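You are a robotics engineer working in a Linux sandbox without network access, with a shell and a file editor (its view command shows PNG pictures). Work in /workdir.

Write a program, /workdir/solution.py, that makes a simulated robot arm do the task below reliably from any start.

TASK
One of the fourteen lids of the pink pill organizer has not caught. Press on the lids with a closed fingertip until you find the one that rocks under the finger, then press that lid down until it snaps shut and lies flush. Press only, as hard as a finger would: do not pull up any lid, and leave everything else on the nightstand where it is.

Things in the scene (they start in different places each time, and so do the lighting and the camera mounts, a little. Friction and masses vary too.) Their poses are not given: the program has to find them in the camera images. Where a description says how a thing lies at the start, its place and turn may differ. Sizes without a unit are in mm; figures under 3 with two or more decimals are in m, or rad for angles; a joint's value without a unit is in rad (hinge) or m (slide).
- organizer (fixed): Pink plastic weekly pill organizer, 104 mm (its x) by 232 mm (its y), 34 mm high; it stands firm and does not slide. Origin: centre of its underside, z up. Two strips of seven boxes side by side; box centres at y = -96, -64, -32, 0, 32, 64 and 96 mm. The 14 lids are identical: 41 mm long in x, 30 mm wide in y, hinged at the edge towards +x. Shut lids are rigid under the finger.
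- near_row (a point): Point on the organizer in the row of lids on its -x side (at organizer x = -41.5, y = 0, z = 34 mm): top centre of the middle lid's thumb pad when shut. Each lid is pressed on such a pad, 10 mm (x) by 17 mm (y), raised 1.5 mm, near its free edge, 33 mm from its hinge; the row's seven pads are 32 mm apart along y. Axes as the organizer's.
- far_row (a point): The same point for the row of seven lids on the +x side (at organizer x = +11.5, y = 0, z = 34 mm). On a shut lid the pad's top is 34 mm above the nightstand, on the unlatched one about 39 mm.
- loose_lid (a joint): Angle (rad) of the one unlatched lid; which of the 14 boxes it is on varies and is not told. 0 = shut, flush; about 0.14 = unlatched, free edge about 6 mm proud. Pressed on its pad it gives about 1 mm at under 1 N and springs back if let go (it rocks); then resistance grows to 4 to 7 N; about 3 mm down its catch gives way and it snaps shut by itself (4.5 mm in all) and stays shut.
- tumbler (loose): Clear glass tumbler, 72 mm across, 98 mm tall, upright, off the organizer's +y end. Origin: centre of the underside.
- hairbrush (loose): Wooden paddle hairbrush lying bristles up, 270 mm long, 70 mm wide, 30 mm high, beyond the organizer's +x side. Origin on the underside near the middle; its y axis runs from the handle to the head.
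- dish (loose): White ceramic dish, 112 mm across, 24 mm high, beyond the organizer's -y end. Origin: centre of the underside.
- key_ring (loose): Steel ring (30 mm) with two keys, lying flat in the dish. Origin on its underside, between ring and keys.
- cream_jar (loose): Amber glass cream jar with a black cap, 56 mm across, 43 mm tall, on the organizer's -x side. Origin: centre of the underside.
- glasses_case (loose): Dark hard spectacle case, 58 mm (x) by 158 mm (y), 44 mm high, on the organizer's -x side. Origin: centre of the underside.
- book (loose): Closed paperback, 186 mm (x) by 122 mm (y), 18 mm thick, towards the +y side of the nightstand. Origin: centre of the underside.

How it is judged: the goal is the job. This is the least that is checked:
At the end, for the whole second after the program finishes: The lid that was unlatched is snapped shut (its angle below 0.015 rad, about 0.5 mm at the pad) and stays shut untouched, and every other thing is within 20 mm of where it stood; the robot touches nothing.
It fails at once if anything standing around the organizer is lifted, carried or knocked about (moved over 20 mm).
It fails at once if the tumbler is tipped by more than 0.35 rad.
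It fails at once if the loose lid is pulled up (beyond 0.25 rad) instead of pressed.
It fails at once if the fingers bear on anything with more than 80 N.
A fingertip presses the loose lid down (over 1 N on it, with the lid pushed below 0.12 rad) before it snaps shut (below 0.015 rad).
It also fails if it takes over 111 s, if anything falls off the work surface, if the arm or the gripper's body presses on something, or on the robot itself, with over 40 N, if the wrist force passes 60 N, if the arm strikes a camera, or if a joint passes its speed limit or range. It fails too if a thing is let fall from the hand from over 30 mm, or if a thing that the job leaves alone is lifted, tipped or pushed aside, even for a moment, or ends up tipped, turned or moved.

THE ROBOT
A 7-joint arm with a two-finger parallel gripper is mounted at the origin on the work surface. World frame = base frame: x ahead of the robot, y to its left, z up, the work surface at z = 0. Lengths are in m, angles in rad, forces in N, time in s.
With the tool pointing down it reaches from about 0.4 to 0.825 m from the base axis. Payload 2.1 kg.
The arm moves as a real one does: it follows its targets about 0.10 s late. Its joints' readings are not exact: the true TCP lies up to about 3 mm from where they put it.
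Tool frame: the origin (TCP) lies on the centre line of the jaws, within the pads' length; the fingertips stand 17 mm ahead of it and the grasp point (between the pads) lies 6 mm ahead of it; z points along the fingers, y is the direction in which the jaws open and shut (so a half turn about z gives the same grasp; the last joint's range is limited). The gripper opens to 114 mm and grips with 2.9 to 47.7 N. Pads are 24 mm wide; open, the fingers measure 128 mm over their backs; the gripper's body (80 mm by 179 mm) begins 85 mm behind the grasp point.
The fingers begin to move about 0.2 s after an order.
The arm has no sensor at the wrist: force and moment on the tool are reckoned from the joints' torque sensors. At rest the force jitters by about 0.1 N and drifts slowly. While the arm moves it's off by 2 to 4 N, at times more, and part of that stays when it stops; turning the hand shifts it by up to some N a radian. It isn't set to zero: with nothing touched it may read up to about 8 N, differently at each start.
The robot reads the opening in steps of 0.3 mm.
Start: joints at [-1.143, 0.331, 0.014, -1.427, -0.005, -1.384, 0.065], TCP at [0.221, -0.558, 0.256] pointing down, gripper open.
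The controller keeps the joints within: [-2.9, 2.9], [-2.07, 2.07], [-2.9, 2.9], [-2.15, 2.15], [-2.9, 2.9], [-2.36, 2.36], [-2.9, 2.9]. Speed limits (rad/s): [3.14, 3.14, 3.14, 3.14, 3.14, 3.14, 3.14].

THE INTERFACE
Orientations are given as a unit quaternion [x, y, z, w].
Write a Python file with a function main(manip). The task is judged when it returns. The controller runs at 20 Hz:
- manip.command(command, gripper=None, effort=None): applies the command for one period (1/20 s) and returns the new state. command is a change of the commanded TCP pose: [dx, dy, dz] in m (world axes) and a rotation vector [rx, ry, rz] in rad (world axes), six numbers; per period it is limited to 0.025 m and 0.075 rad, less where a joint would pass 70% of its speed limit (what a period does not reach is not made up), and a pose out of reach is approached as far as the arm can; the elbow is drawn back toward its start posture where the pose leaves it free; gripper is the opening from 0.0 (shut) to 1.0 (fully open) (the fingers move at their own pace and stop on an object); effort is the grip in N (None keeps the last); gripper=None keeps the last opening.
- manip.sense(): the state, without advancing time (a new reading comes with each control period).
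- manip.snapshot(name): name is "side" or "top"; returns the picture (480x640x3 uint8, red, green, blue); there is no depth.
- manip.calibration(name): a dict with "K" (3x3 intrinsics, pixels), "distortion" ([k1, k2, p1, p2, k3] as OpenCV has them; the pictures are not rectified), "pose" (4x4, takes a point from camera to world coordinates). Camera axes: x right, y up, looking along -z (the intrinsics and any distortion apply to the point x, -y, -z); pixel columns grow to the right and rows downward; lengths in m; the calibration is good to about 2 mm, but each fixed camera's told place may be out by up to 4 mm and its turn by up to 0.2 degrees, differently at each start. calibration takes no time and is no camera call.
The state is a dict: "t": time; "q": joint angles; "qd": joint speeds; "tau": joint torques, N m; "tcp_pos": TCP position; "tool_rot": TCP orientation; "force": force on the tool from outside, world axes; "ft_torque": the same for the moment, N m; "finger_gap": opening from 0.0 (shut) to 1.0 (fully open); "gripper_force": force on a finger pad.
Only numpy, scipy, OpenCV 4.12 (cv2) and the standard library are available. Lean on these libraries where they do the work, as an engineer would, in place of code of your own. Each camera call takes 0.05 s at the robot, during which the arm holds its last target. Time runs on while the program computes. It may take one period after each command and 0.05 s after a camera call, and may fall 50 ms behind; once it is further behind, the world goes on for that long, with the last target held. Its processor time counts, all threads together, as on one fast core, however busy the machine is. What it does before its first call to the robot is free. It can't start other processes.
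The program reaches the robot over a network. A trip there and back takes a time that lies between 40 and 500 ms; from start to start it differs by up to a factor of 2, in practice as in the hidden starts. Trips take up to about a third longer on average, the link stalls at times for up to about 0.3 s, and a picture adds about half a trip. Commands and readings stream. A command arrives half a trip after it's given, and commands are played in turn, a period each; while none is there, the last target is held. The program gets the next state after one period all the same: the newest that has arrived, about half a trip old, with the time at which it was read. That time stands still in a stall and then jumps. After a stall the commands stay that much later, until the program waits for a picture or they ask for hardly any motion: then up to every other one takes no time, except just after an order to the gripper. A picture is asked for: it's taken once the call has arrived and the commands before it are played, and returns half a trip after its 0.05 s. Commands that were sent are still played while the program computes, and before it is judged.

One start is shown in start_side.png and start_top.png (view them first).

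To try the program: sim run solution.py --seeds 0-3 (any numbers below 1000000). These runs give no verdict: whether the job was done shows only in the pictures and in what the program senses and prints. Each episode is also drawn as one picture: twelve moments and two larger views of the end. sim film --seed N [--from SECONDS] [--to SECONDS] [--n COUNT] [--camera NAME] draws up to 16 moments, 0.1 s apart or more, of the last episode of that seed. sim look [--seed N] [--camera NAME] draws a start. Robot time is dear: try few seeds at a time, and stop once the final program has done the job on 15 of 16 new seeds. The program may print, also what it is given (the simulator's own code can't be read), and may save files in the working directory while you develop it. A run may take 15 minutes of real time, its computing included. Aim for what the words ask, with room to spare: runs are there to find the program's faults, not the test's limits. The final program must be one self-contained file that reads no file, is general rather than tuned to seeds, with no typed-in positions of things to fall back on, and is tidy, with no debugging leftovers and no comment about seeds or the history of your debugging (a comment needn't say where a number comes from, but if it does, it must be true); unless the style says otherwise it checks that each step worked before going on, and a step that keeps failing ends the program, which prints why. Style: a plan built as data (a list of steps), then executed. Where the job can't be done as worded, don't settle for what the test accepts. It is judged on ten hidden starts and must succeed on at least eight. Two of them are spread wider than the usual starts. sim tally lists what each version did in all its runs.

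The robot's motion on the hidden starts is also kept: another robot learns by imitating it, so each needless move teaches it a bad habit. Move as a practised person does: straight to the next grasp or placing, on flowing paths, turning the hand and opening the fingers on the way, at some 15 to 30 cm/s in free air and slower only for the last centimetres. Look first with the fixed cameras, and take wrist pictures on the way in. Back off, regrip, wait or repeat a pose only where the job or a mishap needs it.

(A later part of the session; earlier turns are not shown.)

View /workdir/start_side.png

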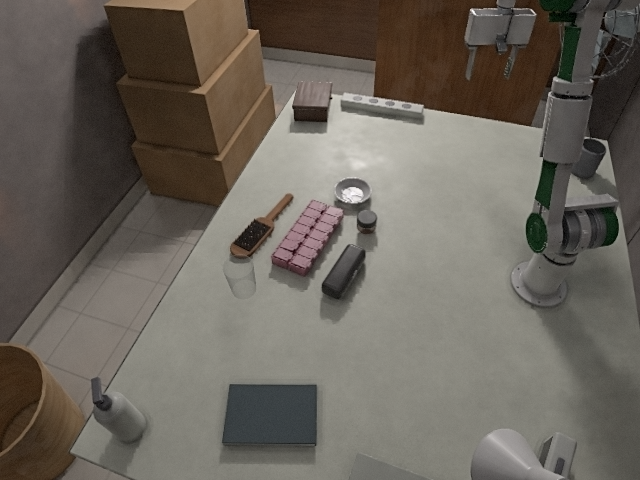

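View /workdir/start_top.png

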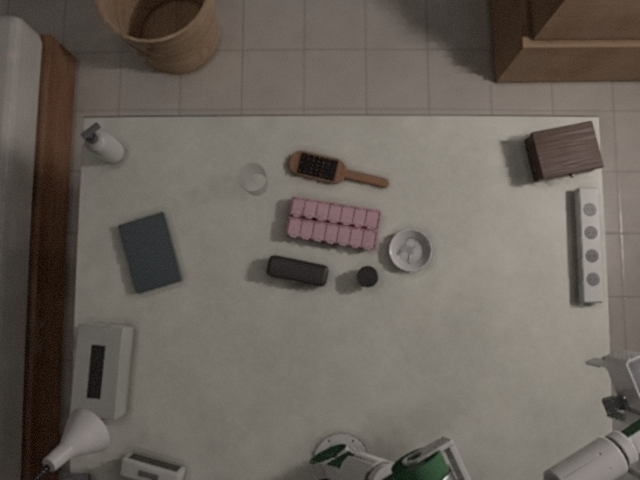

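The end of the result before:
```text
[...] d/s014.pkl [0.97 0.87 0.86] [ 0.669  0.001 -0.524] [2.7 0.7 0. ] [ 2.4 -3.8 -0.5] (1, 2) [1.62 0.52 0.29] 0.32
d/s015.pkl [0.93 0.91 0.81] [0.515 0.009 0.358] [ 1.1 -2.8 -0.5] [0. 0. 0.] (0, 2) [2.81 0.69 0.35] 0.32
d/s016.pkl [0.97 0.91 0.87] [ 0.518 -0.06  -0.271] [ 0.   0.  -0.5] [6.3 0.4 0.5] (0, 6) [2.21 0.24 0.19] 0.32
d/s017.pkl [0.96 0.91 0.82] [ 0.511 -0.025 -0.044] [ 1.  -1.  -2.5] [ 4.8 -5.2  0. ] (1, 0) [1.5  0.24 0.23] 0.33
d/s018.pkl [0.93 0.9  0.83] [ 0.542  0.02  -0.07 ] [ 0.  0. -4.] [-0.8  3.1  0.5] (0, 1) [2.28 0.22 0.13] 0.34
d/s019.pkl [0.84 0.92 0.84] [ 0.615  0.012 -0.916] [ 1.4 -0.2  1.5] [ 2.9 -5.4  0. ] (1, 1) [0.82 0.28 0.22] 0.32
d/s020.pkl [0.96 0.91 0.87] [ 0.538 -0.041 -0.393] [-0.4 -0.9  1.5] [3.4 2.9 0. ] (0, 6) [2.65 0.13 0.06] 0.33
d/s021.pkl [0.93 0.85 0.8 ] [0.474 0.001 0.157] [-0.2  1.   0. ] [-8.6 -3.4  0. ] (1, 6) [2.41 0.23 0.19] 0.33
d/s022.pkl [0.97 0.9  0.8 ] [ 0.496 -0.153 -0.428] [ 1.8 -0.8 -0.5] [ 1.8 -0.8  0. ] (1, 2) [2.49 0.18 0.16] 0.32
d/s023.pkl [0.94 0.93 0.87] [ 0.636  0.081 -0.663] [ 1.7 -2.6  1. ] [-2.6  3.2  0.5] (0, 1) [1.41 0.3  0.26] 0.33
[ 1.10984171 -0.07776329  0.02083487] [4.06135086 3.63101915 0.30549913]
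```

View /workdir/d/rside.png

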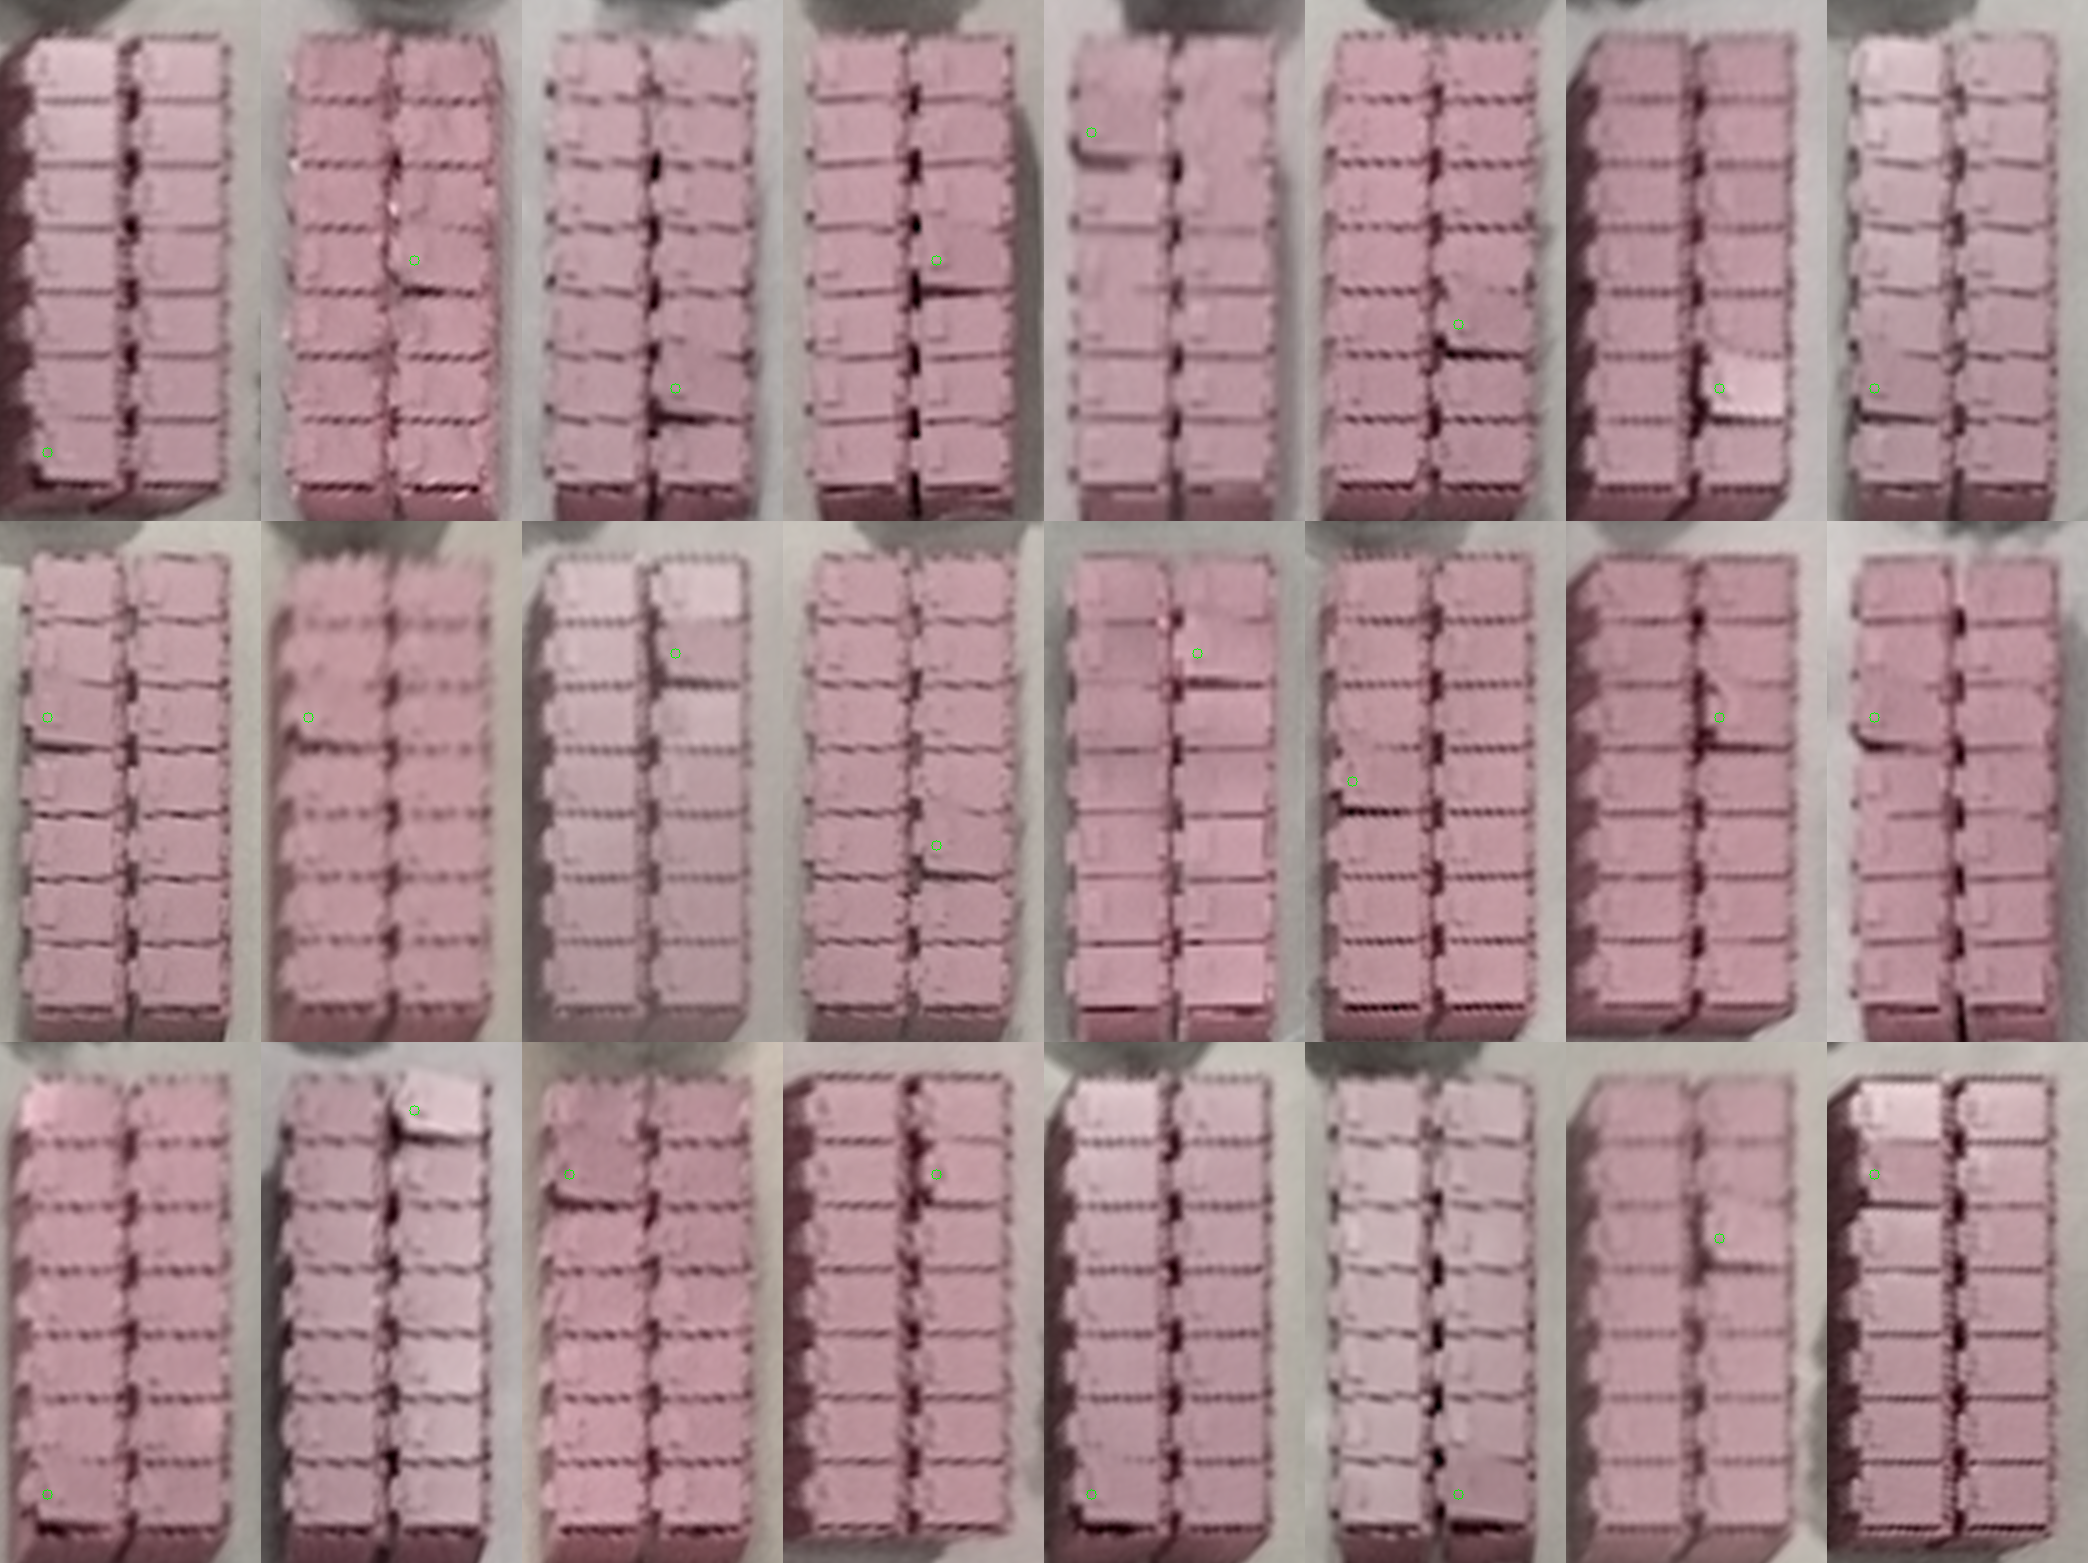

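```bash
cd /workdir; sed '/^if __name__/,$d' vis.py > exp.py; cat >> exp.py <<'E'
from scipy.spatial.transform import Rotation as Rot
import pickle
def main(m):
    T,S=[View(m.snapshot(n),m.calibration(n)) for n in('top','side')]
    s0,p0=coarse(T); s1,p1=refine(T,p0); s2,p2=refine(S,p1); sc=scores(S,p2); pose=(p1+p2)/2
    o=np.argsort(-sc.ravel()); r,c=divmod(int(o[0]),7)
    s=m.sense(); cur=s['tcp_pos'].copy(); R0=Rot.from_quat(s['tool_rot']); log=[]; tag=['']
    def step(p,rv=np.zeros(3)):
        nonlocal cur
        s=m.command(np.r_[p-cur,rv],gripper=0.0,effort=20); cur=p.copy(); log.append((tag[0],cur.copy(),s)); return s
    def move(p,T,rv=np.zeros(3)):
        n=int(T*20); u=np.linspace(0,1,n+1); u=u**3*(10-15*u+6*u*u); a=cur.copy()
        for i in range(n): step(a+(p-a)*u[i+1],rv*(u[i+1]-u[i]))
    def hold(n):
        for i in range(n): s=step(cur)
        return s
    rv=(Rot.from_euler('z',pose[2])*Rot.from_euler('x',np.pi)*R0.inv()).as_rotvec()
    for k,cc in enumerate((c+1 if c<3 else c-1,c)):
        xy=shift(pose,ROWS[r],COLS[cc])[:2]
        tag[0]='go'
        if k==0:
            move(np.r_[xy,.15],3.5,rv); move(np.r_[xy,.068],1.)
        else: move(np.r_[xy,.068],.7)
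        tag[0]='hold'; s=hold(15); f0=s['force'][2]
        tag[0]='down'
        while cur[2]>.030:
            s=step(cur-[0,0,.0002])
            if s['force'][2]-f0>11: break
        tag[0]='hold'; hold(12)
        tag[0]='up'
        for i in range(30): step(cur+[0,0,.0003])
        move(np.r_[xy,.068],.5)
    move(cur+[0,0,.1],1)
    pickle.dump(log,open('d/log.pkl','wb'))
E
sim run exp.py --seeds 2; cat > pl.py <<'E'
import pickle,numpy as np,sys
L=pickle.load(open('d/log.pkl','rb'))
for i,(tag,c,s) in enumerate(L):
    if i%(4 if tag=='go' else 2)==0: print(i,tag,'%.2f'%s['t'],'cz %.1f z %.2f'%(c[2]*1e3,s['tcp_pos'][2]*1e3),((s['tcp_pos']-c)*1e3).round(1),s['force'].round(1),round(s['finger_gap'],2))
E
python pl.py; ls pics
```

```text
seed 2: ran (28.52 s, 0.38 s of it while the program computed)
  peaks (forces smoothed over 0.04 s; joint_speed as a share of its limit): {'wrist_N': 20.74, 'joint_speed': 0.16}
seed 2 drawn, picture: /workdir/pics/film_25_2.png
1 run
0 go 1.46 cz 251.1 z 251.06 [-0. -0.  0.] [ 0.5 -0.8 -2.6] 1.0
4 go 1.68 cz 250.7 z 251.06 [-0.9 -1.8  0.3] [ 0.2 -0.9 -2.5] 1.0
8 go 1.85 cz 249.3 z 251.06 [-5.  -9.5  1.8] [ 0.2 -1.  -2.8] 1.0
12 go 2.08 cz 246.3 z 251.08 [-13.7 -25.9   4.8] [ 0.1 -1.3 -3.1] 0.97
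16 go 2.29 cz 241.3 z 252.89 [-26.  -48.8  11.5] [-1.3 -0.9 -2.4] 0.74
20 go 2.48 cz 234.6 z 251.95 [-39.7 -73.3  17.4] [-0.3 -1.7 -5.2] 0.52
24 go 2.67 cz 226.2 z 248.58 [-52.3 -98.5  22.4] [-1.5 -2.  -2.1] 0.29
28 go 2.86 cz 216.5 z 243.91 [ -64.9 -123.5   27.5] [-0.8 -1.6 -4.1] 0.07
32 go 3.08 cz 205.9 z 236.22 [ -74.3 -139.6   30.3] [ 0.3 -2.3 -3.1] 0.01
36 go 3.27 cz 195.1 z 227.40 [ -78.1 -148.9   32.3] [-0.  -1.5 -3.7] 0.01
40 go 3.48 cz 184.6 z 217.05 [ -78.4 -149.3   32.4] [-1.  -2.4 -2.4] 0.01
44 go 3.68 cz 174.9 z 206.44 [ -75.6 -144.    31.5] [-0.5 -1.7 -2.3] 0.01
48 go 3.87 cz 166.5 z 196.62 [ -71.2 -135.8   30.1] [-0.6 -0.7 -3.1] 0.01
52 go 4.08 cz 159.7 z 186.93 [ -58.6 -111.3   27.2] [-1.2 -0.5 -2.5] 0.01
56 go 4.29 cz 154.8 z 177.04 [-46.5 -86.   22.2] [-1.   1.  -3.2] 0.01
60 go 4.47 cz 151.8 z 168.37 [-37.4 -64.   16.6] [ 0.4  0.6 -2.8] 0.01
64 go 4.66 cz 150.3 z 162.79 [-25.4 -41.4  12.5] [-1.4  0.3 -3. ] 0.01
68 go 4.89 cz 150.0 z 157.97 [-10.8 -16.6   8. ] [-0.2  0.5 -2.6] 0.01
72 go 5.08 cz 147.8 z 155.50 [-4.  -6.3  7.7] [-0.4  1.  -3.4] 0.01
76 go 5.28 cz 130.7 z 154.58 [-1.3 -2.7 23.9] [-2.   0.5 -2.1] 0.01
80 go 5.45 cz 101.4 z 154.44 [-0.9 -2.2 53.1] [-2.6  1.  -1.7] 0.01
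84 go 5.68 cz 76.5 z 148.48 [ 0.5 -2.7 72. ] [-1.1  1.  -0.7] 0.01
88 go 5.88 cz 68.1 z 124.93 [ 0.7 -2.  56.8] [-1.   1.5 -1.1] 0.01
90 hold 5.98 cz 68.0 z 110.29 [-0.2 -1.6 42.3] [-0.7  1.  -1.8] 0.01
92 hold 6.08 cz 68.0 z 97.34 [-0.4 -1.2 29.3] [-1.2  2.9 -1.6] 0.01
94 hold 6.18 cz 68.0 z 84.24 [-0.6 -1.3 16.2] [-0.5  2.8 -2.7] 0.01
96 hold 6.28 cz 68.0 z 76.47 [-0.9 -1.6  8.5] [ 0.3  0.3 -3.1] 0.01
98 hold 6.39 cz 68.0 z 73.09 [-0.8 -2.   5.1] [ 0.1  1.1 -2.9] 0.01
100 hold 6.48 cz 68.0 z 72.42 [-0.8 -1.9  4.4] [-1.2  1.2 -2.6] 0.01
102 hold 6.54 cz 68.0 z 72.16 [-1.1 -1.9  4.2] [-0.8  1.  -2.1] 0.01
104 hold 6.67 cz 68.0 z 71.58 [-2.1 -1.8  3.6] [-1.   1.7 -2.5] 0.01
106 down 6.77 cz 67.6 z 71.47 [-2.5 -1.9  3.9] [ 0.6  1.7 -3.3] 0.01
108 down 6.88 cz 67.2 z 71.90 [-1.8 -1.8  4.7] [ 0.5  2.2 -2.6] 0.01
110 down 6.98 cz 66.8 z 72.15 [-1.3 -1.8  5.3] [-0.4  2.1 -2.6] 0.01
112 down 7.09 cz 66.4 z 72.30 [-1.1 -1.8  5.9] [-0.9  1.6 -2.8] 0.01
114 down 7.19 cz 66.0 z 72.36 [-1.  -1.8  6.4] [-1.1  2.  -2.3] 0.01
116 down 7.29 cz 65.6 z 72.11 [-1.1 -1.8  6.5] [-1.7  1.9 -2.2] 0.01
118 down 7.39 cz 65.2 z 71.72 [-1.2 -1.8  6.5] [-1.3  3.  -2.6] 0.01
120 down 7.49 cz 64.8 z 71.34 [-1.1 -1.8  6.5] [-1.8  3.  -2.4] 0.01
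122 down 7.58 cz 64.4 z 70.98 [-1.  -1.8  6.6] [-1.8  2.6 -2.3] 0.01
124 down 7.65 cz 64.0 z 70.72 [-1.  -1.8  6.7] [-2.1  2.2 -2.6] 0.01
126 down 7.78 cz 63.6 z 70.19 [-0.9 -1.8  6.6] [-1.9  2.4 -2.9] 0.01
128 down 7.87 cz 63.2 z 69.86 [-0.9 -1.8  6.7] [-1.6  2.3 -2.9] 0.01
130 down 7.99 cz 62.8 z 69.36 [-0.9 -1.8  6.6] [-1.4  1.6 -2.4] 0.01
132 down 8.09 cz 62.4 z 68.97 [-0.9 -1.8  6.6] [-1.2  2.3 -1.7] 0.01
134 down 8.18 cz 62.0 z 68.60 [-0.9 -1.8  6.6] [-1.3  1.9 -1.8] 0.01
136 down 8.24 cz 61.6 z 68.37 [-0.9 -1.8  6.8] [-1.6  2.2 -2. ] 0.01
138 down 8.38 cz 61.2 z 67.83 [-0.9 -1.8  6.6] [-1.5  2.  -2. ] 0.01
140 down 8.49 cz 60.8 z 67.37 [-0.9 -1.8  6.6] [-0.1  1.5 -2.1] 0.01
142 down 8.54 cz 60.4 z 67.17 [-0.9 -1.8  6.8] [-0.6  1.5 -2.2] 0.01
144 down 8.69 cz 60.0 z 66.57 [-0.9 -1.8  6.6] [-0.9  1.  -2.2] 0.01
146 down 8.78 cz 59.6 z 66.20 [-0.9 -1.8  6.6] [-0.3  0.8 -2.8] 0.01
148 down 8.85 cz 59.2 z 65.93 [-0.9 -1.8  6.7] [-0.1  0.9 -1.9] 0.01
150 down 8.99 cz 58.8 z 65.37 [-0.9 -1.8  6.6] [ 0.5  1.3 -2. ] 0.01
152 down 9.09 cz 58.4 z 64.97 [-0.9 -1.8  6.6] [ 0.1  1.5 -2.1] 0.01
154 down 9.18 cz 58.0 z 64.60 [-0.9 -1.8  6.6] [-0.1  0.7 -2.3] 0.01
156 down 9.28 cz 57.6 z 64.20 [-0.9 -1.8  6.6] [ 0.1  0.4 -2.6] 0.01
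158 down 9.34 cz 57.2 z 63.97 [-0.9 -1.8  6.8] [-0.   0.9 -2.3] 0.01
160 down 9.47 cz 56.8 z 63.47 [-0.9 -1.8  6.7] [-0.6  0.7 -1.8] 0.01
162 down 9.57 cz 56.4 z 63.03 [-0.9 -1.8  6.6] [-1.5  0.2 -1.5] 0.01
164 down 9.62 cz 56.0 z 62.87 [-0.9 -1.8  6.9] [-1.3  0.7 -1.2] 0.01
166 down 9.77 cz 55.6 z 62.27 [-0.9 -1.8  6.7] [-1.   1.1 -0.9] 0.01
168 down 9.86 cz 55.2 z 61.90 [-0.9 -1.8  6.7] [-1.   1.3 -1.3] 0.01
170 down 9.99 cz 54.8 z 61.48 [-0.9 -1.8  6.7] [-1.1  0.8 -2. ] 0.01
172 down 10.07 cz 54.4 z 61.21 [-0.9 -1.8  6.8] [-1.1  1.1 -2.4] 0.01
174 down 10.18 cz 54.0 z 60.77 [-0.9 -1.8  6.8] [-1.   0.6 -2.5] 0.01
176 down 10.29 cz 53.6 z 60.32 [-0.9 -1.8  6.7] [-0.7  0.8 -2.9] 0.01
178 down 10.32 cz 53.2 z 60.19 [-0.9 -1.8  7. ] [-0.3  0.7 -2.9] 0.01
180 down 10.49 cz 52.8 z 59.52 [-0.9 -1.8  6.7] [-1.1  0.3 -3.2] 0.01
182 down 10.56 cz 52.4 z 59.32 [-0.8 -1.8  6.9] [-1.1  0.5 -2.6] 0.01
184 down 10.66 cz 52.0 z 58.97 [-0.7 -1.8  7. ] [-0.4  1.2 -2.6] 0.01
186 down 10.79 cz 51.6 z 58.45 [-0.7 -1.8  6.9] [-0.2  1.  -2.5] 0.01
188 down 10.88 cz 51.2 z 58.10 [-0.7 -1.8  6.9] [-0.7  0.4 -3. ] 0.01
190 down 10.97 cz 50.8 z 57.78 [-0.7 -1.8  7. ] [-0.   0.3 -2.8] 0.01
192 down 11.08 cz 50.4 z 57.34 [-0.6 -1.8  6.9] [ 0.2  0.  -2.5] 0.01
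194 down 11.19 cz 50.0 z 56.93 [-0.6 -1.8  6.9] [-0.1  0.3 -2.1] 0.01
196 down 11.29 cz 49.6 z 56.56 [-0.5 -1.8  7. ] [-0.1  0.9 -1.3] 0.01
198 down 11.38 cz 49.2 z 56.22 [-0.5 -1.8  7. ] [-0.6  0.2 -1.5] 0.01
200 down 11.48 cz 48.8 z 55.86 [-0.4 -1.8  7.1] [-0.7 -0.  -1.3] 0.01
202 down 11.58 cz 48.4 z 55.49 [-0.4 -1.8  7.1] [-0.8  0.5 -2.3] 0.01
204 down 11.68 cz 48.0 z 55.13 [-0.3 -1.8  7.1] [-0.6  0.2 -2. ] 0.01
206 down 11.79 cz 47.6 z 54.74 [-0.2 -1.8  7.1] [ 0.3  0.5 -1.1] 0.01
208 down 11.89 cz 47.2 z 54.38 [-0.1 -1.8  7.2] [ 0.1  0.6 -1.3] 0.01
210 down 11.98 cz 46.8 z 54.06 [-0.1 -1.8  7.3] [ 0.1  0.8 -0.7] 0.01
212 down 12.09 cz 46.4 z 53.68 [ 0.  -1.8  7.3] [ 0.5  0.4 -1.3] 0.01
214 down 12.18 cz 46.0 z 53.35 [ 0.1 -1.8  7.4] [ 0.5  1.1 -1.8] 0.01
216 down 12.27 cz 45.6 z 52.79 [-0.2 -1.8  7.2] [ 0.5  0.7 -1.9] 0.01
218 down 12.38 cz 45.2 z 52.21 [-0.5 -1.8  7. ] [ 1.   1.1 -1.4] 0.01
220 down 12.49 cz 44.8 z 51.79 [-0.6 -1.8  7. ] [ 0.7  0.7 -0.4] 0.01
222 down 12.58 cz 44.4 z 51.73 [-0.6 -1.8  7.3] [0.7 0.8 1.5] 0.01
224 down 12.69 cz 44.0 z 51.67 [-0.6 -1.8  7.7] [0.5 0.5 4.2] 0.01
226 down 12.75 cz 43.6 z 51.65 [-0.6 -1.8  8. ] [0.6 0.7 5.4] 0.01
228 down 12.82 cz 43.2 z 51.62 [-0.6 -1.8  8.4] [0.2 0.7 6.9] 0.01
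230 hold 12.99 cz 43.0 z 51.56 [-0.6 -1.8  8.6] [0.2 0.9 9.7] 0.01
232 hold 13.07 cz 43.0 z 51.54 [-0.6 -1.8  8.5] [ 0.2  0.9 11.1] 0.01
234 hold 13.17 cz 43.0 z 51.51 [-0.6 -1.8  8.5] [-0.5  1.  13. ] 0.01
236 hold 13.28 cz 43.0 z 51.47 [-0.6 -1.8  8.5] [-1.1  1.2 15. ] 0.01
238 hold 13.39 cz 43.0 z 51.43 [-0.6 -1.8  8.4] [-1.7  1.3 17.2] 0.01
240 hold 13.45 cz 43.0 z 51.41 [-0.6 -1.8  8.4] [-2.2  1.2 18.2] 0.01
242 up 13.53 cz 43.3 z 51.41 [-0.6 -1.8  8.1] [-2.3  1.3 18.5] 0.01
244 up 13.64 cz 43.9 z 51.41 [-0.6 -1.8  7.5] [-2.2  1.4 18.3] 0.01
246 up 13.79 cz 44.5 z 51.41 [-0.6 -1.8  6.9] [-2.2  1.2 18.1] 0.01
248 up 13.89 cz 45.1 z 51.41 [-0.6 -1.8  6.3] [-2.2  1.3 18.2] 0.01
250 up 13.97 cz 45.7 z 51.41 [-0.6 -1.8  5.7] [-2.1  1.4 18.3] 0.01
252 up 14.03 cz 46.3 z 51.42 [-0.6 -1.8  5.1] [-2.2  1.4 17.6] 0.01
254 up 14.18 cz 46.9 z 51.45 [-0.6 -1.8  4.6] [-1.4  1.2 15.5] 0.01
256 up 14.24 cz 47.5 z 51.47 [-0.6 -1.8  4. ] [-1.   1.3 14.3] 0.01
258 up 14.38 cz 48.1 z 51.51 [-0.7 -1.8  3.4] [-0.2  1.2 12. ] 0.01
260 up 14.46 cz 48.7 z 51.54 [-0.7 -1.8  2.8] [ 0.3  1.3 10.7] 0.01
262 up 14.57 cz 49.3 z 51.56 [-0.7 -1.8  2.3] [0.4 1.2 9.7] 0.01
264 up 14.69 cz 49.9 z 51.57 [-0.7 -1.8  1.7] [0.5 1.2 8.6] 0.01
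266 up 14.75 cz 50.5 z 51.58 [-0.6 -1.8  1.1] [0.6 1.1 8.2] 0.01
268 up 14.88 cz 51.1 z 51.60 [-0.6 -1.8  0.5] [0.3 1.1 7. ] 0.01
270 up 14.99 cz 51.7 z 51.63 [-0.6 -1.8 -0.1] [0.5 1.2 5.6] 0.01
272 up 15.06 cz 52.1 z 51.66 [-0.7 -1.8 -0.5] [0.9 1.3 4.1] 0.01
274 up 15.18 cz 54.6 z 51.75 [-0.7 -1.8 -2.9] [1.8 1.  0.4] 0.01
276 up 15.28 cz 60.0 z 51.98 [-2.7 -1.6 -8. ] [ 1.3  2.1 -2.9] 0.01
278 up 15.37 cz 65.4 z 52.54 [ -4.2  -1.7 -12.9] [ 1.6  2.9 -3.1] 0.01
280 up 15.48 cz 67.9 z 54.11 [ -3.5  -1.8 -13.8] [-0.1  3.  -0.7] 0.01
284 go 15.68 cz 68.0 z 57.40 [ -0.7  -3.9 -10.6] [-0.5  2.4 -3.8] 0.01
288 go 15.88 cz 68.0 z 68.28 [  1.7 -17.5   0.3] [-0.6  3.7 -3.4] 0.01
292 go 16.07 cz 68.0 z 72.58 [  3.5 -31.    4.6] [-1.5  2.2 -2.2] 0.01
296 hold 16.25 cz 68.0 z 73.65 [  4.  -28.5   5.6] [ 0.5  0.2 -3.9] 0.01
298 hold 16.39 cz 68.0 z 73.63 [  2.7 -17.3   5.6] [-0.6 -0.4 -4.6] 0.01
300 hold 16.47 cz 68.0 z 73.29 [  1.4 -10.6   5.3] [ 0.8 -0.  -2.4] 0.01
302 hold 16.58 cz 68.0 z 72.91 [ 0.  -1.9  4.9] [-1.6  2.5 -2.5] 0.01
304 hold 16.68 cz 68.0 z 72.74 [-0.5 -0.7  4.7] [-0.8  1.2 -3.1] 0.01
306 hold 16.77 cz 68.0 z 72.64 [-0.7 -0.6  4.6] [-0.8  0.4 -3.2] 0.01
308 hold 16.79 cz 68.0 z 72.63 [-0.7 -0.6  4.6] [-0.8  0.3 -3.3] 0.01
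310 hold 16.98 cz 68.0 z 72.63 [-0.7 -0.8  4.6] [-0.5  0.5 -3.8] 0.01
312 down 17.06 cz 67.6 z 72.67 [-0.7 -1.3  5.1] [-0.6  0.8 -4.4] 0.01
314 down 17.12 cz 67.2 z 72.68 [-0.8 -1.6  5.5] [-0.7  1.2 -4.5] 0.01
316 down 17.23 cz 66.8 z 72.70 [-0.8 -1.8  5.9] [-0.9  1.5 -4.6] 0.01
318 down 17.38 cz 66.4 z 72.74 [-0.9 -1.9  6.3] [-1.   1.5 -4.5] 0.01
320 down 17.49 cz 66.0 z 72.76 [-0.9 -1.9  6.8] [-0.7  1.1 -4.9] 0.01
322 down 17.57 cz 65.6 z 72.77 [-0.7 -1.8  7.2] [-0.8  1.3 -4.7] 0.01
324 down 17.64 cz 65.2 z 72.78 [-0.6 -1.8  7.6] [-0.7  1.1 -4.7] 0.01
326 down 17.74 cz 64.8 z 72.62 [-0.4 -1.7  7.8] [-0.6  1.3 -4.3] 0.01
328 down 17.88 cz 64.4 z 71.86 [-0.5 -1.7  7.5] [-1.2  1.5 -3.8] 0.01
330 down 17.98 cz 64.0 z 71.03 [-0.7 -1.8  7. ] [-0.8  2.  -3.1] 0.01
332 down 18.08 cz 63.6 z 70.41 [-0.8 -1.8  6.8] [-0.3  1.6 -2.1] 0.01
334 down 18.18 cz 63.2 z 69.89 [-0.8 -1.8  6.7] [-0.1  2.3 -1.7] 0.01
336 down 18.25 cz 62.8 z 69.58 [-0.8 -1.8  6.8] [-0.   2.5 -0.8] 0.01
338 down 18.32 cz 62.4 z 69.25 [-0.9 -1.8  6.9] [-0.2  2.9 -0.9] 0.01
340 down 18.45 cz 62.0 z 68.74 [-0.9 -1.8  6.7] [-0.7  2.8 -0.7] 0.01
342 down 18.57 cz 61.6 z 68.23 [-0.9 -1.8  6.6] [-0.7  3.3 -1.4] 0.01
344 down 18.68 cz 61.2 z 67.80 [-0.9 -1.8  6.6] [-0.2  2.4 -1.3] 0.01
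346 down 18.77 cz 60.8 z 67.47 [-0.9 -1.8  6.7] [-0.6  3.1 -1.6] 0.01
348 down 18.88 cz 60.4 z 67.00 [-0.9 -1.8  6.6] [-0.6  3.4 -1.5] 0.01
350 down 18.95 cz 60.0 z 66.74 [-0.9 -1.8  6.7] [-0.6  3.7 -1.4] 0.01
352 down 18.97 cz 59.6 z 66.67 [-0.9 -1.8  7.1] [-0.7  4.  -1.4] 0.01
354 down 19.19 cz 59.2 z 65.77 [-0.9 -1.8  6.6] [-1.   3.9 -2. ] 0.01
356 down 19.26 cz 58.8 z 65.50 [-0.9 -1.8  6.7] [-1.   3.8 -1.6] 0.01
358 down 19.38 cz 58.4 z 65.28 [-0.9 -1.8  6.9] [-0.5  3.8 -1.8] 0.01
360 down 19.48 cz 58.0 z 65.04 [-0.8 -1.8  7. ] [-0.3  3.9 -2.2] 0.01
362 down 19.57 cz 57.6 z 64.68 [-0.9 -1.8  7.1] [-1.3  3.8 -2. ] 0.01
364 down 19.67 cz 57.2 z 64.30 [-0.9 -1.8  7.1] [-1.4  3.3 -1.9] 0.01
366 down 19.78 cz 56.8 z 63.83 [-0.9 -1.8  7. ] [-0.8  3.  -1.7] 0.01
368 down 19.87 cz 56.4 z 63.50 [-0.9 -1.8  7.1] [-1.2  3.1 -2.2] 0.01
370 down 19.98 cz 56.0 z 63.03 [-0.9 -1.8  7. ] [-0.5  3.5 -2.8] 0.01
372 down 20.07 cz 55.6 z 62.70 [-0.9 -1.8  7.1] [-0.8  2.8 -2.9] 0.01
374 down 20.19 cz 55.2 z 62.20 [-0.9 -1.8  7. ] [-1.3  2.7 -3.3] 0.01
376 down 20.27 cz 54.8 z 61.87 [-0.9 -1.8  7.1] [-1.3  2.8 -3.3] 0.01
378 down 20.38 cz 54.4 z 61.44 [-0.9 -1.8  7. ] [-1.3  2.5 -3.5] 0.01
380 down 20.47 cz 54.0 z 61.10 [-0.9 -1.8  7.1] [-0.9  2.3 -3.3] 0.01
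382 down 20.57 cz 53.6 z 60.70 [-0.9 -1.8  7.1] [-0.9  2.1 -3.7] 0.01
384 down 20.65 cz 53.2 z 60.37 [-0.9 -1.8  7.2] [-0.7  2.4 -3.3] 0.01
386 down 20.78 cz 52.8 z 59.84 [-0.9 -1.8  7. ] [-0.8  2.  -3.4] 0.01
388 down 20.87 cz 52.4 z 59.50 [-0.9 -1.8  7.1] [-0.9  1.5 -3.4] 0.01
390 down 20.99 cz 52.0 z 59.00 [-0.9 -1.8  7. ] [-1.   2.4 -3.3] 0.01
392 down 21.08 cz 51.6 z 58.64 [-0.9 -1.8  7. ] [-0.4  3.3 -3.3] 0.01
394 down 21.18 cz 51.2 z 58.27 [-0.9 -1.8  7.1] [-1.   3.1 -2.8] 0.01
396 down 21.28 cz 50.8 z 57.84 [-0.9 -1.8  7. ] [-1.2  3.  -2.9] 0.01
398 down 21.36 cz 50.4 z 57.54 [-0.9 -1.8  7.1] [-0.8  2.9 -2.8] 0.01
400 down 21.48 cz 50.0 z 57.07 [-0.9 -1.8  7.1] [-0.6  2.8 -2.6] 0.01
402 down 21.59 cz 49.6 z 56.61 [-0.9 -1.8  7. ] [-0.5  2.6 -2.6] 0.01
404 down 21.66 cz 49.2 z 56.36 [-1.  -1.8  7.2] [-0.3  2.2 -1.9] 0.01
406 down 21.77 cz 48.8 z 55.91 [-1.1 -1.8  7.1] [-0.6  2.2 -1.7] 0.01
408 down 21.87 cz 48.4 z 55.68 [-1.1 -1.8  7.3] [-0.2  1.6 -1.3] 0.01
410 down 21.95 cz 48.0 z 55.50 [-1.1 -1.8  7.5] [ 0.2  1.2 -0.5] 0.01
412 down 22.07 cz 47.6 z 55.22 [-1.2 -1.9  7.6] [0.5 0.6 0.3] 0.01
414 down 22.18 cz 47.2 z 54.87 [-1.3 -1.9  7.7] [-0.2  2.   2.1] 0.01
416 down 22.29 cz 46.8 z 54.28 [-1.4 -1.9  7.5] [-0.4  2.2  2.9] 0.01
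418 down 22.39 cz 46.4 z 53.39 [-1.5 -1.9  7. ] [0.2 0.7 0.5] 0.01
420 down 22.48 cz 46.0 z 52.38 [-1.7 -1.9  6.4] [-0.8 -0.3 -2.3] 0.01
422 down 22.57 cz 45.6 z 51.99 [-1.6 -1.9  6.4] [-0.8 -0.6 -2.7] 0.01
424 down 22.67 cz 45.2 z 51.78 [-1.4 -1.9  6.6] [-1.3 -0.4 -2.5] 0.01
426 down 22.77 cz 44.8 z 51.72 [-1.4 -1.9  6.9] [-1.8 -0.5 -0.5] 0.01
428 down 22.88 cz 44.4 z 51.66 [-1.4 -1.9  7.3] [-2.5  0.   1.1] 0.01
430 down 22.98 cz 44.0 z 51.60 [-1.4 -1.9  7.6] [-3.5  0.2  3.9] 0.01
432 down 23.06 cz 43.6 z 51.56 [-1.3 -1.9  8. ] [-4.2  0.1  5.6] 0.01
434 down 23.18 cz 43.2 z 51.50 [-1.3 -1.9  8.3] [-4.9  0.4  7.5] 0.01
436 hold 23.27 cz 43.2 z 51.46 [-1.3 -1.9  8.3] [-5.5  0.5  9.4] 0.01
438 hold 23.38 cz 43.2 z 51.42 [-1.3 -1.9  8.2] [-6.2  0.9 11.3] 0.01
440 hold 23.48 cz 43.2 z 51.37 [-1.3 -1.9  8.2] [-6.9  0.6 13.2] 0.01
442 hold 23.58 cz 43.2 z 51.33 [-1.3 -1.9  8.1] [-7.4  0.7 14.9] 0.01
444 hold 23.67 cz 43.2 z 51.30 [-1.3 -1.9  8.1] [-7.9  1.  16.2] 0.01
446 hold 23.79 cz 43.2 z 51.25 [-1.3 -1.9  8.1] [-8.8  1.1 18.4] 0.01
448 up 23.89 cz 43.8 z 51.25 [-1.3 -1.9  7.4] [-8.7  0.9 18.6] 0.01
450 up 23.98 cz 44.4 z 51.25 [-1.3 -1.9  6.9] [-8.7  1.  18.5] 0.01
452 up 24.09 cz 45.0 z 51.25 [-1.3 -1.9  6.3] [-8.8  1.2 18.5] 0.01
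454 up 24.19 cz 45.6 z 51.25 [-1.3 -1.9  5.7] [-8.6  1.  18.5] 0.01
456 up 24.24 cz 46.2 z 51.25 [-1.3 -1.9  5.1] [-8.6  1.2 18.5] 0.01
458 up 24.35 cz 46.8 z 51.26 [-1.3 -1.9  4.5] [-8.6  0.9 18.5] 0.01
460 up 24.48 cz 47.4 z 51.26 [-1.3 -1.9  3.9] [-8.5  1.1 18.2] 0.01
462 up 24.58 cz 48.0 z 51.27 [-1.3 -1.9  3.3] [-7.5  0.9 17.7] 0.01
464 up 24.69 cz 48.6 z 51.29 [-1.3 -1.9  2.7] [-6.6  0.7 17.1] 0.01
466 up 24.73 cz 49.2 z 51.29 [-1.3 -1.9  2.1] [-6.5  0.8 16.8] 0.01
468 up 24.86 cz 49.8 z 51.35 [-1.3 -1.9  1.6] [-5.3  0.3 14.5] 0.01
470 up 24.97 cz 50.4 z 51.41 [-1.4 -1.9  1. ] [-4.3  0.2 12. ] 0.01
472 up 25.06 cz 51.0 z 51.46 [-1.4 -1.9  0.5] [-3.5  0.1  9.6] 0.01
474 up 25.18 cz 51.6 z 51.53 [-1.4 -1.9 -0.1] [-2.1  0.2  6.5] 0.01
476 up 25.29 cz 52.2 z 51.59 [-1.4 -1.9 -0.6] [-1.4  0.2  3.7] 0.01
478 up 25.38 cz 53.1 z 51.63 [-1.4 -1.9 -1.5] [-1.3  0.   2.4] 0.01
480 up 25.48 cz 57.2 z 51.74 [-1.4 -1.9 -5.5] [-1.8 -0.1 -0.7] 0.01
482 up 25.57 cz 63.0 z 52.18 [ -1.5  -1.8 -10.8] [-1.1  0.2 -1.6] 0.01
484 up 25.67 cz 67.1 z 53.26 [ -1.9  -1.9 -13.8] [-1.   0.1 -2.7] 0.01
486 up 25.78 cz 68.0 z 54.97 [ -1.4  -1.8 -13. ] [-0.2  1.3 -3.3] 0.01
488 up 25.88 cz 68.9 z 56.09 [ -1.1  -1.7 -12.8] [-0.3  1.1 -3.4] 0.01
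490 up 25.98 cz 73.8 z 58.04 [ -1.2  -1.6 -15.7] [ 0.6  2.1 -3.7] 0.01
492 up 26.07 cz 84.3 z 62.27 [ -1.   -1.7 -22. ] [ 0.2  0.8 -4.7] 0.01
494 up 26.18 cz 99.7 z 68.41 [ -0.7  -1.7 -31.3] [-1.3  0.8 -3.4] 0.01
496 up 26.28 cz 118.0 z 71.94 [ -0.5  -1.7 -46.1] [-1.6  1.1 -5.9] 0.01
498 up 26.38 cz 136.3 z 72.97 [ -0.8  -1.8 -63.3] [-2.1  0.5 -5.8] 0.01
500 up 26.48 cz 151.7 z 76.54 [ -1.3  -1.8 -75.1] [-1.   0.9 -5.8] 0.01
502 up 26.55 cz 162.2 z 81.79 [ -1.3  -1.8 -80.4] [-2.1 -1.3 -6.6] 0.01
504 up 26.68 cz 167.1 z 99.55 [ -1.   -1.9 -67.6] [-0.8  0.7 -4. ] 0.01
506 up 26.77 cz 168.0 z 115.58 [ -0.8  -1.9 -52.4] [-1.3  3.3 -3.5] 0.01
film_25_2.png
```

View /workdir/pics/film_25_2.png

```bash
cd /workdir; cp d/log.pkl d/log0.pkl; python - <<'E'
import pickle,numpy as np
from scipy.spatial.transform import Rotation as R
L=pickle.load(open('d/log.pkl','rb'))
for i in (100,200,400,440): print(R.from_quat(L[i][2]['tool_rot']).as_euler('xyz',degrees=True),L[i][2]['q'].round(2),L[i][2]['gripper_force'])
for i in range(400,440): s=L[i][2]; print(i,'%.3f %.2f %.2f'%(s['t'],s['tcp_pos'][2]*1e3,s['force'][2]),s['ft_torque'].round(2))
E
```

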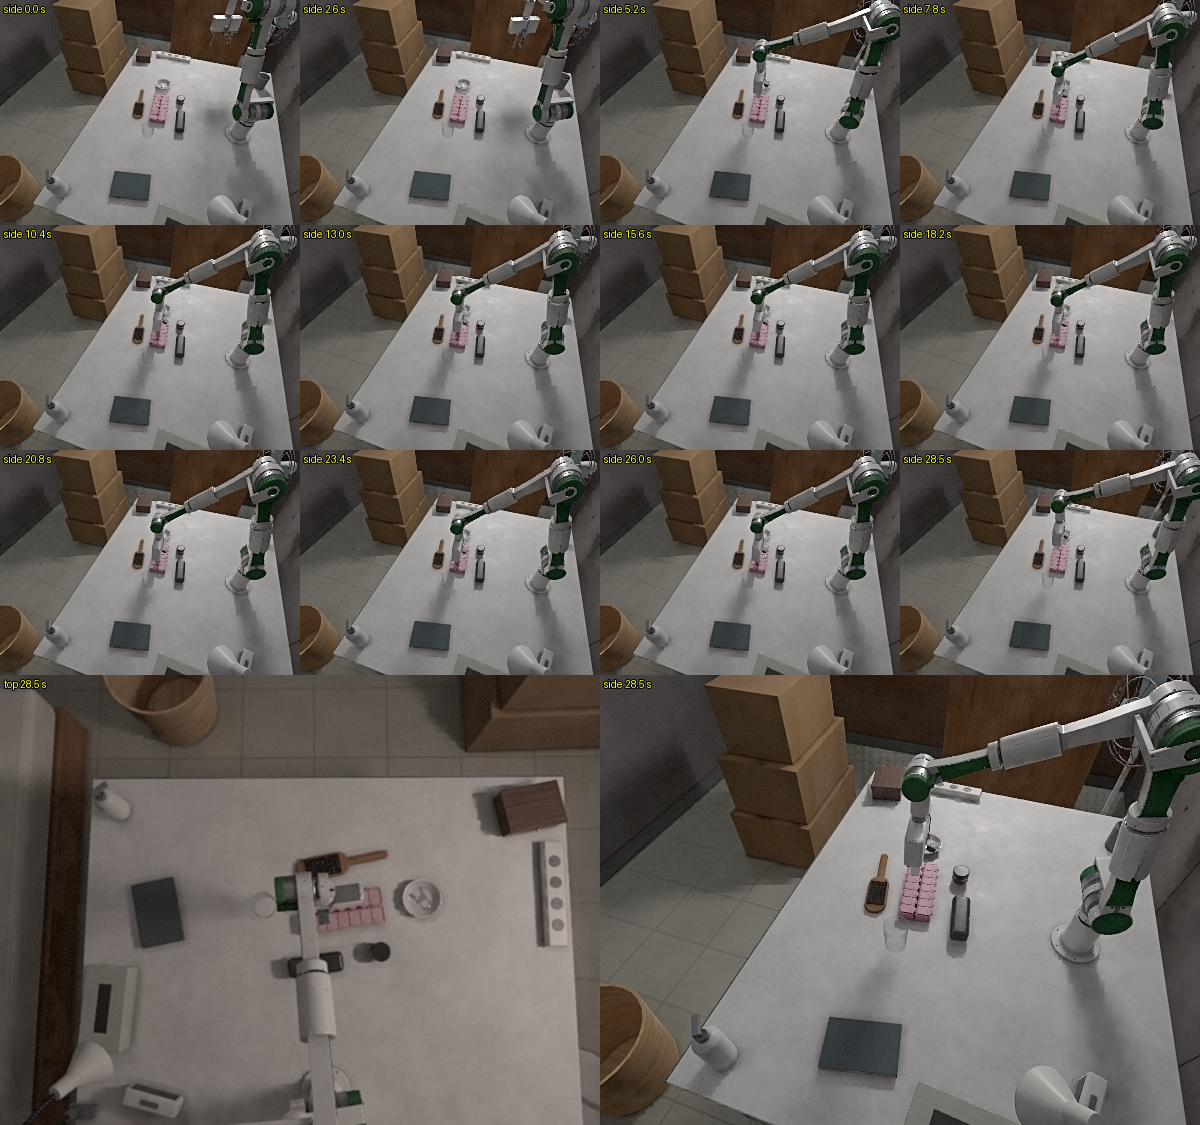

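```text
[179.93757052  -0.50946948   8.16374679] [-0.09  0.28  0.16 -1.94 -0.06 -0.92 -0.04] 0.0
[179.95813252  -0.52705695   8.16034099] [ 0.07  0.33 -0.03 -1.92  0.01 -0.88 -0.11] 0.0
[179.96194881  -0.48584941   8.15993281] [ 0.16  0.33 -0.06 -1.92  0.03 -0.88 -0.06] 0.02164952497764716
[179.96641616  -0.38736556   8.24111609] [ 0.16  0.34 -0.06 -1.93  0.03 -0.87 -0.06] 7.299525114940479
400 21.475 57.07 -2.56 [ 0.11 -0.02 -0.03]
401 21.525 56.87 -2.41 [ 0.1  -0.01 -0.04]
402 21.592 56.61 -2.60 [ 0.13 -0.   -0.02]
403 21.608 56.55 -2.49 [ 0.12  0.   -0.03]
404 21.658 56.36 -1.92 [ 0.09  0.   -0.02]
405 21.742 56.04 -1.84 [ 0.07 -0.02 -0.04]
406 21.775 55.91 -1.71 [ 0.09 -0.02 -0.04]
407 21.825 55.77 -1.38 [ 0.11  0.01 -0.01]
408 21.867 55.68 -1.27 [ 0.15  0.02 -0.01]
409 21.917 55.58 -0.72 [ 0.15  0.01 -0.  ]
410 21.950 55.50 -0.46 [0.16 0.02 0.02]
411 22.000 55.39 -0.03 [0.18 0.03 0.02]
412 22.067 55.22 0.29 [0.22 0.04 0.04]
413 22.133 55.04 1.47 [0.16 0.04 0.04]
414 22.183 54.87 2.06 [0.11 0.06 0.01]
415 22.233 54.63 2.56 [0.11 0.14 0.03]
416 22.292 54.28 2.95 [0.08 0.17 0.03]
417 22.342 53.90 1.91 [0.12 0.18 0.03]
418 22.392 53.39 0.47 [0.12 0.15 0.06]
419 22.425 52.95 -2.04 [0.17 0.06 0.  ]
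420 22.475 52.38 -2.25 [ 0.21 -0.03 -0.07]
421 22.517 52.15 -2.68 [ 0.22 -0.03 -0.07]
422 22.567 51.99 -2.68 [ 0.25 -0.02 -0.06]
423 22.617 51.88 -2.92 [ 0.27 -0.05 -0.08]
424 22.667 51.78 -2.52 [ 0.25 -0.04 -0.09]
425 22.717 51.75 -1.54 [ 0.23  0.04 -0.08]
426 22.775 51.72 -0.48 [ 0.22  0.11 -0.08]
427 22.825 51.69 0.24 [ 0.21  0.19 -0.08]
428 22.875 51.66 1.10 [ 0.22  0.29 -0.06]
429 22.942 51.62 2.87 [ 0.22  0.42 -0.07]
430 22.983 51.60 3.86 [ 0.23  0.51 -0.08]
431 23.008 51.58 4.50 [ 0.22  0.55 -0.07]
432 23.058 51.56 5.63 [ 0.21  0.59 -0.08]
433 23.117 51.53 6.57 [ 0.23  0.65 -0.1 ]
434 23.175 51.50 7.54 [ 0.23  0.72 -0.09]
435 23.225 51.48 8.56 [ 0.24  0.77 -0.1 ]
436 23.275 51.46 9.39 [ 0.23  0.83 -0.1 ]
437 23.333 51.44 10.53 [ 0.24  0.88 -0.1 ]
438 23.383 51.42 11.32 [ 0.24  0.94 -0.11]
439 23.425 51.40 12.11 [ 0.24  0.98 -0.12]
```

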